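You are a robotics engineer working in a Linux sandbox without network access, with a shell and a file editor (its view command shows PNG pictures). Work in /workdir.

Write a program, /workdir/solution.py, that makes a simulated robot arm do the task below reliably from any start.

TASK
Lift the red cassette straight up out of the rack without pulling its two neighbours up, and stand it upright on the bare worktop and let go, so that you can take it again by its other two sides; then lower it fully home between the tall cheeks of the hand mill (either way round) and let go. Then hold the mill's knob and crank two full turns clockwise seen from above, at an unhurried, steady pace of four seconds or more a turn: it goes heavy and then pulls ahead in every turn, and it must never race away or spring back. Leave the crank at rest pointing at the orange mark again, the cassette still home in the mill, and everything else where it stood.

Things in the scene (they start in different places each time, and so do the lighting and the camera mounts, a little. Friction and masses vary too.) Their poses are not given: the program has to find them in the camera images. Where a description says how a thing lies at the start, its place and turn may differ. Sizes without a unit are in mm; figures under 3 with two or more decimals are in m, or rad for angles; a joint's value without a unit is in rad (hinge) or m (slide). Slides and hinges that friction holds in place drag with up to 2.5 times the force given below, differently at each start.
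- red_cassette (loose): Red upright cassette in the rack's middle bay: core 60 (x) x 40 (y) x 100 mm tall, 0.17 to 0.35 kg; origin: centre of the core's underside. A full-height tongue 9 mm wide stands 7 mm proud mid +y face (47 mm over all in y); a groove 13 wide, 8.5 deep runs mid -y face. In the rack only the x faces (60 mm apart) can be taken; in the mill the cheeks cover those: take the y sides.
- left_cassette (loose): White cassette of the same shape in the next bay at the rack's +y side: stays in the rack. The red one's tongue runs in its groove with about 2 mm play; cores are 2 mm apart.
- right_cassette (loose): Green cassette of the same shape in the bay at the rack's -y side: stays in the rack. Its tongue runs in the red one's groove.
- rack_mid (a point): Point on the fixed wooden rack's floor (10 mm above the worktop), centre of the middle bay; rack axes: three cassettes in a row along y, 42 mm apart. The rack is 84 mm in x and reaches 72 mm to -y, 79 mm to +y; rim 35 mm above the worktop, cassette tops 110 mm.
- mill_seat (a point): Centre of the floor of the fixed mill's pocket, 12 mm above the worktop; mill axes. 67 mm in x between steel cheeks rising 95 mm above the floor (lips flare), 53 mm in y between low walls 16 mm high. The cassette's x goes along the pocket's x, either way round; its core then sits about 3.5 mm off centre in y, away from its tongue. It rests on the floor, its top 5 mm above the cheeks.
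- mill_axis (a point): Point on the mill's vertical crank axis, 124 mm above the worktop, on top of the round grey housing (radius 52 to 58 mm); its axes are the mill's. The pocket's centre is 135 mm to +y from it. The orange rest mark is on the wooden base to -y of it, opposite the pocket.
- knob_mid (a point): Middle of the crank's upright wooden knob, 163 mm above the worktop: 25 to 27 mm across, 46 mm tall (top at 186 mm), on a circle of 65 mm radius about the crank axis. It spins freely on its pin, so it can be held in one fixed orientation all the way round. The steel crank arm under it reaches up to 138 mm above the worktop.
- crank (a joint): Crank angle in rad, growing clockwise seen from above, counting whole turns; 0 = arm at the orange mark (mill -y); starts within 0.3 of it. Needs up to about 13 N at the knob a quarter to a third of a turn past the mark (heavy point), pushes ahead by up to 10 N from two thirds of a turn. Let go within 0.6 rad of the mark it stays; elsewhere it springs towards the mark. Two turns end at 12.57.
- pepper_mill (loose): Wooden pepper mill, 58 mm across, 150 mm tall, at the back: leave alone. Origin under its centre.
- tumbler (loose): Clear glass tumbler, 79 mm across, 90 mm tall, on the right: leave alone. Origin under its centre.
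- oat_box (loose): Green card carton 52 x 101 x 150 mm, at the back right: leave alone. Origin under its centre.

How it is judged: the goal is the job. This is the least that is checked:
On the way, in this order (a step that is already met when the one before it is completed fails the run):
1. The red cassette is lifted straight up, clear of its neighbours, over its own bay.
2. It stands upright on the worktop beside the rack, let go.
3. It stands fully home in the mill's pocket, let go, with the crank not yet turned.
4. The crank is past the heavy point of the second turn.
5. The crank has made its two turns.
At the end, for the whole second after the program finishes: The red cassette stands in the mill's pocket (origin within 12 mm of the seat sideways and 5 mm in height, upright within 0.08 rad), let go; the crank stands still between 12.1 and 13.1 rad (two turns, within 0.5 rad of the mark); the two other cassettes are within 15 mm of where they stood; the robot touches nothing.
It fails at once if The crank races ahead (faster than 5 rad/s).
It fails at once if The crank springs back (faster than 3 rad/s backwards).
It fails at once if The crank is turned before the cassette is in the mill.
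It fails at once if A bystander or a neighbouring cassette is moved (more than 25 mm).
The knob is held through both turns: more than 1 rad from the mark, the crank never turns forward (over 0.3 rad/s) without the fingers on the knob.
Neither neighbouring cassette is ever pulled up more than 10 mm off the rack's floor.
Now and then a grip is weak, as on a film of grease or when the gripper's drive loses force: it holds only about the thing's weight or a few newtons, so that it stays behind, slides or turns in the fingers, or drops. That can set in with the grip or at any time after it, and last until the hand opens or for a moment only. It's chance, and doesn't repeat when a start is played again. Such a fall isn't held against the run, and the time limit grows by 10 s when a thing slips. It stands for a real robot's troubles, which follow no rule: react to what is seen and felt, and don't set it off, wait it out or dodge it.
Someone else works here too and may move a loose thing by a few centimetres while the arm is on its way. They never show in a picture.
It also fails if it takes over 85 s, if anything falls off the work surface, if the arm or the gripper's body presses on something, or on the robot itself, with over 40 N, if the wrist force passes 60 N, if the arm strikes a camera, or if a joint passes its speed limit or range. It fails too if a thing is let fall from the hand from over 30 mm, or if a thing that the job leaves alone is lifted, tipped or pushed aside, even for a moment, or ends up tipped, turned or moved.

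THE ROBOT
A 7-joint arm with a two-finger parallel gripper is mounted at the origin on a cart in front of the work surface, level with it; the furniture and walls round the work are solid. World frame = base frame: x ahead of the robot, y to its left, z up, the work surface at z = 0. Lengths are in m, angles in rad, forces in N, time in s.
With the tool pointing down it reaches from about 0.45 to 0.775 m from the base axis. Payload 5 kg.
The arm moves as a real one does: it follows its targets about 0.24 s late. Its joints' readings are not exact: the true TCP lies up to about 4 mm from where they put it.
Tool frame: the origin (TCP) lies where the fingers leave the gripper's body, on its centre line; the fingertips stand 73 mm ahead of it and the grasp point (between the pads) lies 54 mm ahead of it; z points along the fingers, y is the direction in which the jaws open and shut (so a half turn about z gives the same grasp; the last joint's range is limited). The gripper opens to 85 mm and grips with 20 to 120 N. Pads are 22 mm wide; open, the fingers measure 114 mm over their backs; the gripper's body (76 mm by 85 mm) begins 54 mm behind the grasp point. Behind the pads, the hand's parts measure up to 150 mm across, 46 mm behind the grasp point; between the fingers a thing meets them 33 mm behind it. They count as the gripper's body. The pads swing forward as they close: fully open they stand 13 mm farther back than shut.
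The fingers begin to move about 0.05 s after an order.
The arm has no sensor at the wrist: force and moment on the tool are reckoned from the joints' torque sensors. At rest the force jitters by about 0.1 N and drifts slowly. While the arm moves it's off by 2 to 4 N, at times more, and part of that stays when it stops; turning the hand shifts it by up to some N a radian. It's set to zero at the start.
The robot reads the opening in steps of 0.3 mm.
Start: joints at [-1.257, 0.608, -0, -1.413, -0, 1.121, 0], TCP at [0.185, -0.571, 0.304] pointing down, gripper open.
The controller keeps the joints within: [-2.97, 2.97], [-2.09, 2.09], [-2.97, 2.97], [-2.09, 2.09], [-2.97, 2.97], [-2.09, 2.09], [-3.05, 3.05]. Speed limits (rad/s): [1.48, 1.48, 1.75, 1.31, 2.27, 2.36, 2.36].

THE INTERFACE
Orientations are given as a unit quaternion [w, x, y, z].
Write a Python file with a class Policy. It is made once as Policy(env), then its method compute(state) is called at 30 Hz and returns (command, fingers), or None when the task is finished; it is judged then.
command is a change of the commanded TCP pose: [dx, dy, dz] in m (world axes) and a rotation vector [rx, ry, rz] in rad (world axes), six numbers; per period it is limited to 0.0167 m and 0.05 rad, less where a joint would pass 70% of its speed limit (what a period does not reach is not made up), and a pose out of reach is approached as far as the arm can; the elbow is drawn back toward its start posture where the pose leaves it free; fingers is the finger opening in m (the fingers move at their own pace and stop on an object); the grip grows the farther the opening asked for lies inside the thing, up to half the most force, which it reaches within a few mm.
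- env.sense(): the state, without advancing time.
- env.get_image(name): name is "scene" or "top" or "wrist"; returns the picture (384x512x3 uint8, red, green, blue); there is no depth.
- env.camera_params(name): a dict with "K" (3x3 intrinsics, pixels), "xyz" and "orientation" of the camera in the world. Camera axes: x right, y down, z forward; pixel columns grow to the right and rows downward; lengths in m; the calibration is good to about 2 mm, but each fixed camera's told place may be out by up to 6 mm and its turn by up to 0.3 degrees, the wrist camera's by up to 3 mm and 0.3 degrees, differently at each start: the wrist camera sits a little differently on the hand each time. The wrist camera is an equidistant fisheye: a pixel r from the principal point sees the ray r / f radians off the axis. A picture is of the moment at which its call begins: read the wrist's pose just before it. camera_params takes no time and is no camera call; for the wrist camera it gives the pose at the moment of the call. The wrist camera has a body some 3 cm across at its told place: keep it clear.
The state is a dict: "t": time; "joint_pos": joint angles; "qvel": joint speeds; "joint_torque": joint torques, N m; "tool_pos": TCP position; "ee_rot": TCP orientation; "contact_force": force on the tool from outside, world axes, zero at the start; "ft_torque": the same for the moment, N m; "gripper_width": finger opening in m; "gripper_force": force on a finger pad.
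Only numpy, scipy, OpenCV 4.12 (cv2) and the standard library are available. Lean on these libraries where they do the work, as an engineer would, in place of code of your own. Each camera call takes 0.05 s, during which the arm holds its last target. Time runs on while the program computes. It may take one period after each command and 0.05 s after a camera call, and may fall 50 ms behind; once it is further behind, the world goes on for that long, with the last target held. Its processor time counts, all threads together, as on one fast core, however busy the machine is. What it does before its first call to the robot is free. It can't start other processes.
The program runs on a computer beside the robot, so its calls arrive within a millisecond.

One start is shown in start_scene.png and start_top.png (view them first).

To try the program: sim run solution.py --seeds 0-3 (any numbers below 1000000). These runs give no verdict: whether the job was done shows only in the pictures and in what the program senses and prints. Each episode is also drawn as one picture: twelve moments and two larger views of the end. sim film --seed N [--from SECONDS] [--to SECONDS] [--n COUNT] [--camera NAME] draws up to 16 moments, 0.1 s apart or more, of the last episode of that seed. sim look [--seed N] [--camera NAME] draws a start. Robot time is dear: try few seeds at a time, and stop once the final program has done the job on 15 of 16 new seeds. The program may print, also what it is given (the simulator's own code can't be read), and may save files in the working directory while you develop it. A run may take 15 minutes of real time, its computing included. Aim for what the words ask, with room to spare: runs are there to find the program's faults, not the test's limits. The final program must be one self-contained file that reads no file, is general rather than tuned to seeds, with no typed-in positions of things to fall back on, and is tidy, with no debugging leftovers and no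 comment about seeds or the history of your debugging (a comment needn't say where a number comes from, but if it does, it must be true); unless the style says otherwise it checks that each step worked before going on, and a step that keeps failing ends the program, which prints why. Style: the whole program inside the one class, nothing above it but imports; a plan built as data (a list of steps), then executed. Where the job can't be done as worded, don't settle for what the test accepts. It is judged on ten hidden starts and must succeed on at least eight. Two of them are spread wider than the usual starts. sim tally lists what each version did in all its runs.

View /workdir/start_scene.png

View /workdir/start_top.png

```bash
cd /workdir; ls -la; sim --help; sim run --help; sim look --help; sim film --help; nproc; python3 -c "import cv2,scipy,numpy;print(cv2.__version__,scipy.__version__,numpy.__version__)"
```

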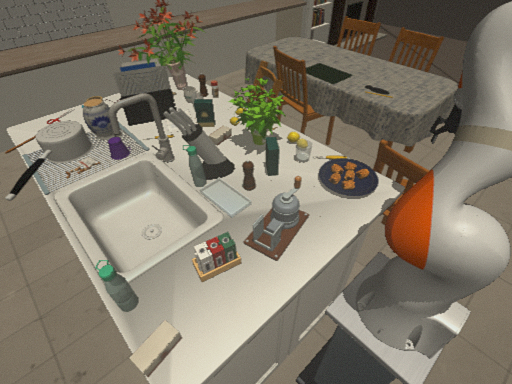

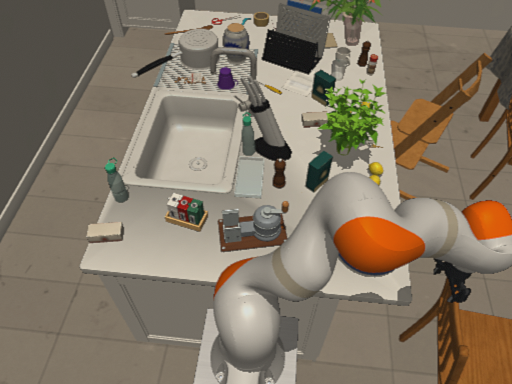

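```text
total 624
drwxr-xr-x  3 agent agent   4096 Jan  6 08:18 .
drwxr-xr-x 23 root  root    4096 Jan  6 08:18 ..
drwxr-xr-x  2 agent agent   4096 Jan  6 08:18 pics
-rw-r--r--  1 agent agent 356544 Jan  1  1970 start_scene.png
-rw-r--r--  1 agent agent 262513 Jan  1  1970 start_top.png
usage: sim [-h] {run,look,film,tally} ...

positional arguments:
  {run,look,film,tally}

options:
  -h, --help            show this help message and exit
usage: sim run [-h] [--seeds SEEDS] [--film] program

positional arguments:
  program

options:
  -h, --help     show this help message and exit
  --seeds SEEDS
  --film
usage: sim look [-h] [--seed SEED] [--camera CAMERA]

options:
  -h, --help       show this help message and exit
  --seed SEED
  --camera CAMERA
usage: sim film [-h] [--seed SEED] [--from START] [--to STOP] [--n N]
                [--camera CAMERA]

options:
  -h, --help       show this help message and exit
  --seed SEED
  --from START
  --to STOP
  --n N
  --camera CAMERA
4
4.12.0 1.16.1 2.3.5
```

```bash
cd /workdir; for s in 1 2 3; do sim look --seed $s; done; sim look --seed 1 --camera wrist; ls pics; sim tally
```

```text
picture: /workdir/pics/look_1.png
picture: /workdir/pics/look_2.png
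picture: /workdir/pics/look_3.png
picture: /workdir/pics/look_4.png
look_1.png
look_2.png
look_3.png
look_4.png
no runs yet
```

View /workdir/pics/look_1.png

View /workdir/pics/look_2.png

View /workdir/pics/look_3.png

View /workdir/pics/look_4.png

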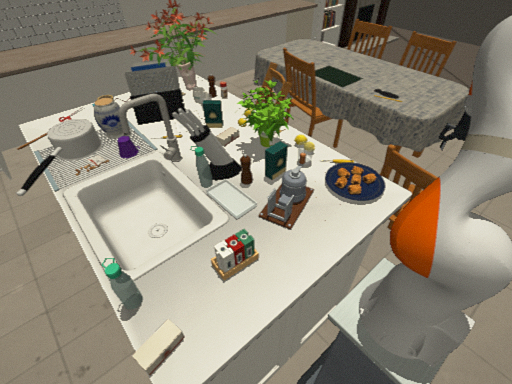

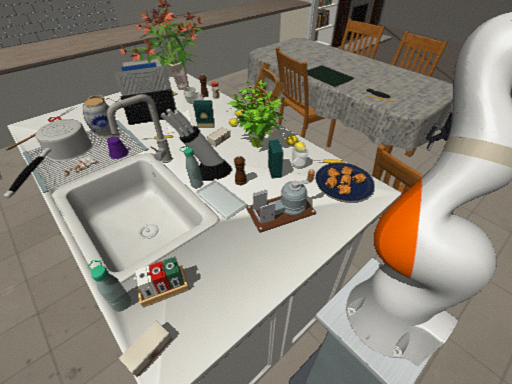

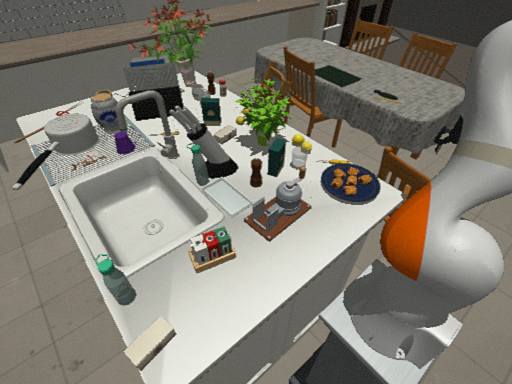

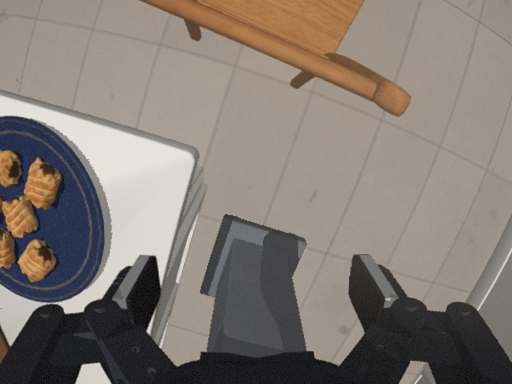

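```bash
cd /workdir; for s in $(seq 0 19); do sim look --seed $s --camera top; done | tail -1; python3 -c "
import cv2,numpy as np
ims=[cv2.resize(cv2.imread(f'pics/look_{i}.png')[110:290,80:400],None,fx=1.25,fy=1.25) for i in range(5,25)]
cv2.imwrite('m.png',np.vstack([np.hstack(ims[i*4:i*4+4]) for i in range(5)]))"
cat > probe.py <<'E'
import numpy as np
class Policy:
    def __init__(s,env):
        s.env=env
        print(env.sense())
        for n in ('scene','top','wrist'): print(n,env.camera_params(n))
    def compute(s,st): return None
E
sim run probe.py --seeds 0
```

View /workdir/m.png

```text
picture: /workdir/pics/look_24.png
seed 0: ran (1.3 s)
  peaks (forces smoothed over 0.04 s; joint_speed as a share of its limit): {'wrist_N': 0.04, 'joint_speed': 0.0}
  printed:
    {'t': 0.0, 'joint_pos': array([-1.25700452e+00,  6.07797618e-01,  8.61535302e-06, -1.41319791e+00,
           -1.05434154e-07,  1.12058697e+00,  8.56960583e-06]), 'qvel': array([-0.00245484, -0.00090169, -0.00178712, -0.0003445 ,  0.00121359,
            0.00312247,  0.00029709]), 'joint_torque': array([-4.44508105e-03, -5.82757738e+01, -4.32771645e-01,  2.39579887e+01,
           -6.36828913e-01, -9.99208910e-03,  3.94582560e-03]), 'tool_pos': array([ 0.18520233, -0.57069305,  0.30392328]), 'ee_rot': array([ 1.03314387e-06,  8.08908561e-01, -5.87934469e-01,  5.52483962e-06]), 'contact_force': array([0., 0., 0.]), 'ft_torque': array([-0.00141101, -0.00091269, -0.00212238]), 'gripper_force': 0.0, 'gripper_width': 0.085514}
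    scene {'K': array([[285.51714622,   0.        , 260.18257232],
           [  0.        , 285.51714622, 197.59089496],
           [  0.        ,   0.        ,   1.        ]]), 'xyz': array([-0.01481596,  0.54896709,  0.87878728]), 'orientation': array([ 0.15861631, -0.35699458,  0.85124321, -0.35040082])}
    top {'K': array([[434.33931454,   0.        , 259.86651019],
           [  0.        , 434.33931454, 193.39554814],
           [  0.        ,   0.        ,   1.        ]]), 'xyz': array([-0.43883136, -0.06357369,  1.41134424]), 'orientation': array([-0.24538097,  0.70583958, -0.62685715,  0.22051935])}
    wrist {'K': array([[341.45438397,   0.        , 250.48106685],
           [  0.        , 341.45438397, 193.48917038],
           [  0.        ,   0.        ,   1.        ]]), 'xyz': array([ 0.21105208, -0.64254385,  0.37339266]), 'orientation': array([-0.02325159, -0.15480474,  0.97655667,  0.14775629])}
1 run
```

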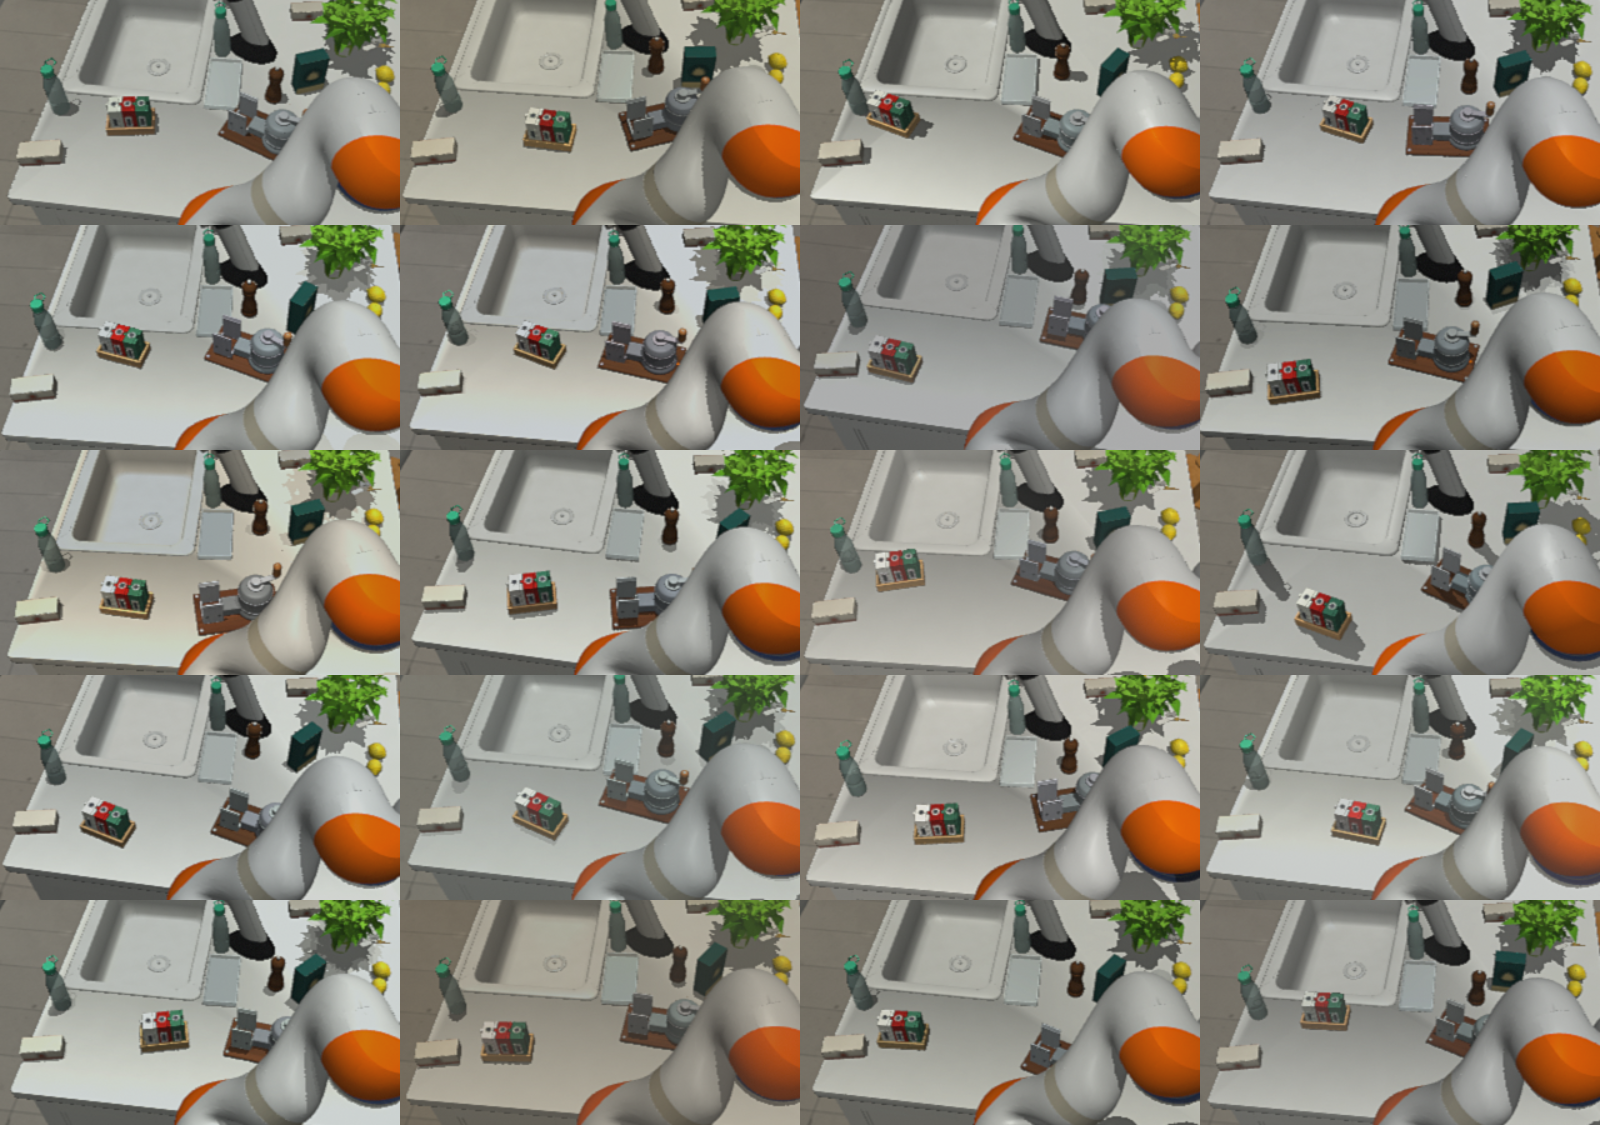

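```bash
cd /workdir; sim look --seed 0 --camera scene; cat > rect.py <<'E'
import cv2,numpy as np
from scipy.spatial.transform import Rotation as R
q=lambda a:R.from_quat(a,scalar_first=True).as_matrix()
Rt=q([0,8.08908561e-01, -5.87934469e-01,0]);Rc=q([-0.02325159, -0.15480474,  0.97655667,  0.14775629])
print(Rt.T@Rc, Rt.T@(np.array([ 0.21105208, -0.64254385,  0.37339266])-[ 0.18520233, -0.57069305,  0.30392328]))
out=[]
for f,F,c,p,o in (('pics/look_5.png',434.34,(259.87,193.4),[-0.43883136, -0.06357369,  1.41134424],[-0.24538097,  0.70583958, -0.62685715,  0.22051935]),('pics/look_25.png',285.5,(260.18,197.59),[-0.01481596,  0.54896709,  0.87878728],[ 0.15861631, -0.35699458,  0.85124321, -0.35040082])):
    X,Y=np.meshgrid(np.linspace(1.1,.2,630),np.linspace(.7,-.6,910),indexing='ij')
    P=(np.dstack([X,Y,0*X])-p)@q(o)
    im=cv2.remap(cv2.imread(f),(P[...,0]/P[...,2]*F+c[0]).astype('f'),(P[...,1]/P[...,2]*F+c[1]).astype('f'),1)
    for x in np.arange(.2,1.1,.1):
        v=int((1.1-x)*700);cv2.line(im,(0,v),(910,v),(255,0,0));cv2.putText(im,f'{x:.1f}',(0,v),0,.5,(0,0,255))
    for y in np.arange(-.6,.7,.1):
        u=int((.7-y)*700);cv2.line(im,(u,0),(u,630),(255,0,0));cv2.putText(im,f'{y:.1f}',(u,15),0,.5,(0,0,255))
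    out.append(im)
cv2.imwrite('m.png',np.vstack(out))
E
python3 rect.py
```

View /workdir/m.png

```text
picture: /workdir/pics/look_25.png
[[ 5.84849370e-04 -9.55254717e-01 -2.95783848e-01]
 [ 9.99999773e-01  6.57400298e-04 -1.45834528e-04]
 [ 3.33757510e-04 -2.95783695e-01  9.55254884e-01]] [ 0.0763213  -0.00240961 -0.06946938]
```

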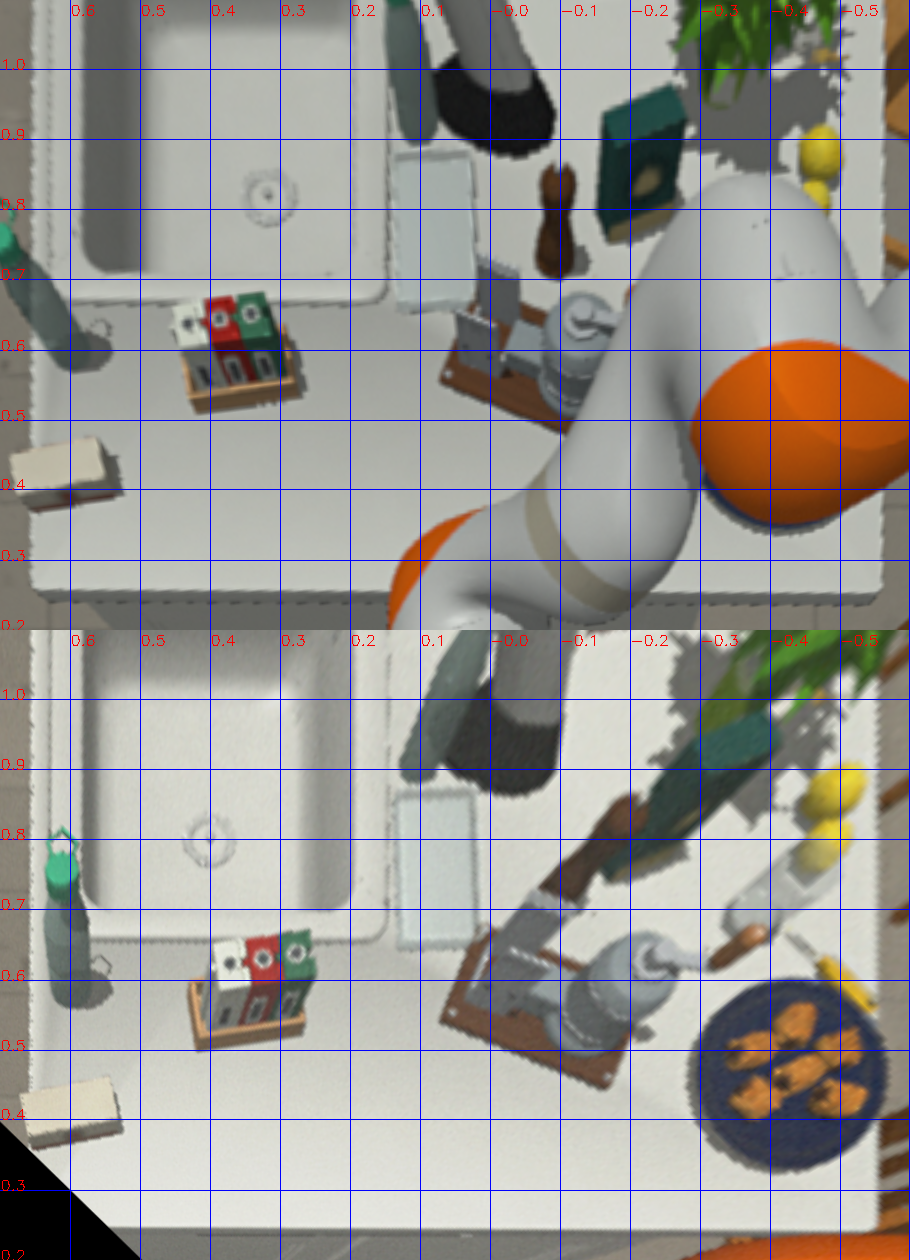

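```bash
cd /workdir; mkdir -p d; cat > probe.py <<'E'
import numpy as np,pickle,time
from scipy.spatial.transform import Rotation as R
class Policy:
    def __init__(s,env):
        s.env=env; s.st=env.sense(); s.p=s.st['tool_pos'].copy(); s.R=R.from_quat(s.st['ee_rot'],scalar_first=True); s.g=s.run(); s.shots=[]; s.log=[]; s.w=.085
    def move(s,p,yaw,T):
        p0,R0=s.p.copy(),s.R; R1=R.from_euler('z',yaw)*R.from_euler('x',np.pi); dv=(R1*R0.inv()).as_rotvec(); n=int(T*30)
        for i in range(1,n+1):
            u=i/n;u=u*u*(3-2*u); pn=p0+u*(np.array(p)-p0); Rn=R.from_rotvec(u*dv)*R0
            c=np.r_[pn-s.p,(Rn*s.R.inv()).as_rotvec()]; s.p,s.R=pn,Rn
            yield c,s.w
    def shot(s):
        for i in range(18): yield np.zeros(6),s.w
        st=s.env.sense();c=s.env.camera_params('wrist');im=s.env.get_image('wrist');s.shots.append((st,c,im))
        Rt=R.from_quat(st['ee_rot'],scalar_first=True)
        print(round(st['t'],2),(st['tool_pos']-s.p).round(4),(Rt*s.R.inv()).as_rotvec().round(4),Rt.inv().apply(c['xyz']-st['tool_pos']).round(4),st['contact_force'].round(1),st['joint_pos'].round(2))
    def run(s):
        s.shots.append([(s.env.camera_params(n),s.env.get_image(n)) for n in('scene','top')])
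        yield from s.move([.45,-.25,.38],-.5,1.6)
        yield from s.move([.52,.1,.38],0,1.4); yield from s.shot()
        yield from s.move([.55,-.05,.29],0,1.2); yield from s.shot()
        yield from s.move([.57,-.03,.29],1.57,1.8); yield from s.shot()
        yield from s.move([.55,.35,.23],1.57,1.8); yield from s.shot()
        yield from s.move([.55,.35,.23],0,1.8); yield from s.shot()
        s.w=0
        yield from s.shot();yield from s.shot()
        pickle.dump((s.shots,s.log),open('d/p_%d.pkl'%int(s.shots[0][0][0]['K'][0,2]*1000),'wb'))
    def compute(s,st):
        s.st=st; s.log.append((st,s.p.copy())); return next(s.g,None)
E
sim run probe.py --seeds 0-1; ls d; python3 -c "
import pickle,glob,cv2,numpy as np
for k,f in enumerate(sorted(glob.glob('d/p_*'))):
    sh,_=pickle.load(open(f,'rb')); ims=[s[2][...,::-1] for s in sh[1:]]; ims=ims[:5]+ims[6:]
    cv2.imwrite(f'm{k}.png',cv2.resize(np.vstack([np.hstack(ims[i*3:i*3+3]) for i in range(2)]),None,fx=1.25,fy=1.25))"
```

View /workdir/m0.png

View /workdir/m1.png

```text
seed 0: ran (15.55 s)
  peaks (forces smoothed over 0.04 s; joint_speed as a share of its limit): {'wrist_N': 1.58, 'joint_speed': 0.48}
  printed:
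    3.7 [-0.0001 -0.0004 -0.    ] [-0.      0.0001 -0.0006] [ 0.0763 -0.0024 -0.0695] [-6.  -2.  -1.5] [-0.04  0.39  0.31 -1.56 -0.13  1.21  0.29]
    5.55 [-0.      0.0003  0.0001] [ 0.  0. -0.] [ 0.0763 -0.0024 -0.0695] [-5.3 -2.  -0.5] [-0.17  0.53  0.12 -1.59 -0.07  1.03 -0.04]
    8.0 [-0. -0. -0.] [-0.      0.0001 -0.0013] [ 0.0763 -0.0024 -0.0695] [-3.1 -8.1 -0.5] [-0.24  0.58  0.27 -1.53 -0.17  1.06 -1.5 ]
    10.45 [ 0.     -0.0003  0.    ] [-0.  0.  0.] [ 0.0763 -0.0024 -0.0695] [-3.6 -8.3 -0.6] [ 0.49  0.81  0.13 -1.28 -0.11  1.07 -0.94]
    12.9 [-0. -0. -0.] [-0.      0.      0.0013] [ 0.0763 -0.0024 -0.0695] [-4.7 -1.7 -0.3] [ 0.66  0.81 -0.17 -1.27  0.14  1.07  0.48]
    13.55 [-0. -0. -0.] [-0.      0.0001  0.    ] [ 0.0763 -0.0024 -0.0695] [-5.  -2.1 -0.2] [ 0.64  0.81 -0.13 -1.27  0.11  1.07  0.5 ]
    14.2 [-0.  0. -0.] [-0.  0.  0.] [ 0.0763 -0.0024 -0.0695] [-5.  -2.1 -0.2] [ 0.63  0.81 -0.1  -1.27  0.09  1.06  0.51]
seed 1: ran (15.55 s)
  peaks (forces smoothed over 0.04 s; joint_speed as a share of its limit): {'wrist_N': 1.58, 'joint_speed': 0.48}
  printed:
    3.7 [-0.0001 -0.0004 -0.    ] [-0.      0.     -0.0006] [ 0.0763 -0.0024 -0.0695] [ 1.9  4.6 -1.6] [-0.04  0.39  0.31 -1.56 -0.13  1.21  0.29]
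    5.55 [-0.      0.0002  0.0001] [ 0.  0. -0.] [ 0.0763 -0.0024 -0.0695] [1.4 4.3 0.6] [-0.17  0.53  0.12 -1.59 -0.07  1.03 -0.04]
    8.0 [-0. -0. -0.] [ 0.      0.0001 -0.0013] [ 0.0763 -0.0024 -0.0695] [-1.4  5.2  1. ] [-0.24  0.58  0.27 -1.53 -0.17  1.06 -1.5 ]
    10.45 [ 0.     -0.0003  0.    ] [0. 0. 0.] [ 0.0763 -0.0024 -0.0695] [-1.9  6.   0.7] [ 0.49  0.81  0.13 -1.28 -0.11  1.07 -0.94]
    12.9 [-0. -0. -0.] [-0.      0.      0.0013] [ 0.0763 -0.0024 -0.0695] [1.2 4.9 0.5] [ 0.66  0.81 -0.17 -1.27  0.14  1.07  0.48]
    13.55 [-0. -0. -0.] [-0.  0.  0.] [ 0.0763 -0.0024 -0.0695] [1.4 4.5 0.9] [ 0.64  0.81 -0.13 -1.27  0.11  1.07  0.5 ]
    14.2 [-0. -0. -0.] [-0.  0. -0.] [ 0.0763 -0.0024 -0.0695] [1.5 4.8 0.7] [ 0.63  0.81 -0.1  -1.27  0.09  1.06  0.51]
seed 0 drawn, picture: /workdir/pics/film_3_0.png
seed 1 drawn, picture: /workdir/pics/film_3_1.png
2 run
p_260182.pkl
```

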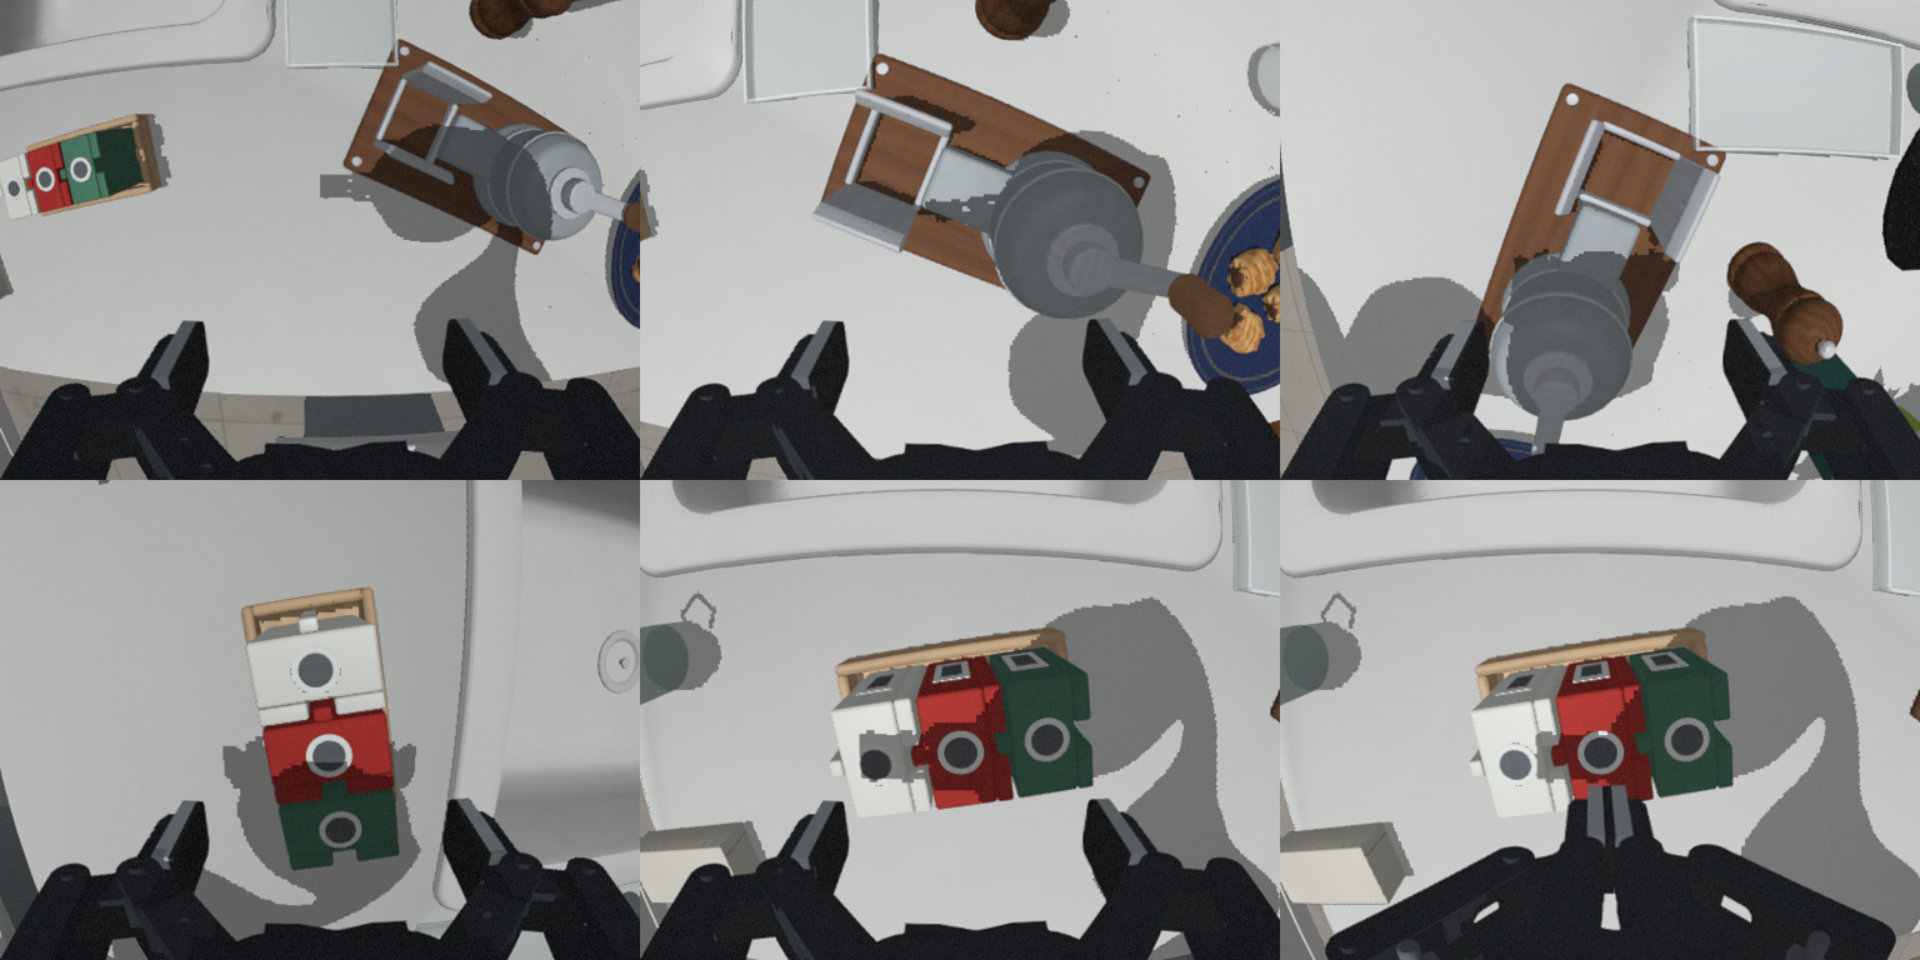

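```text
The path /workdir/m1.png does not exist. Please provide a valid path.
```

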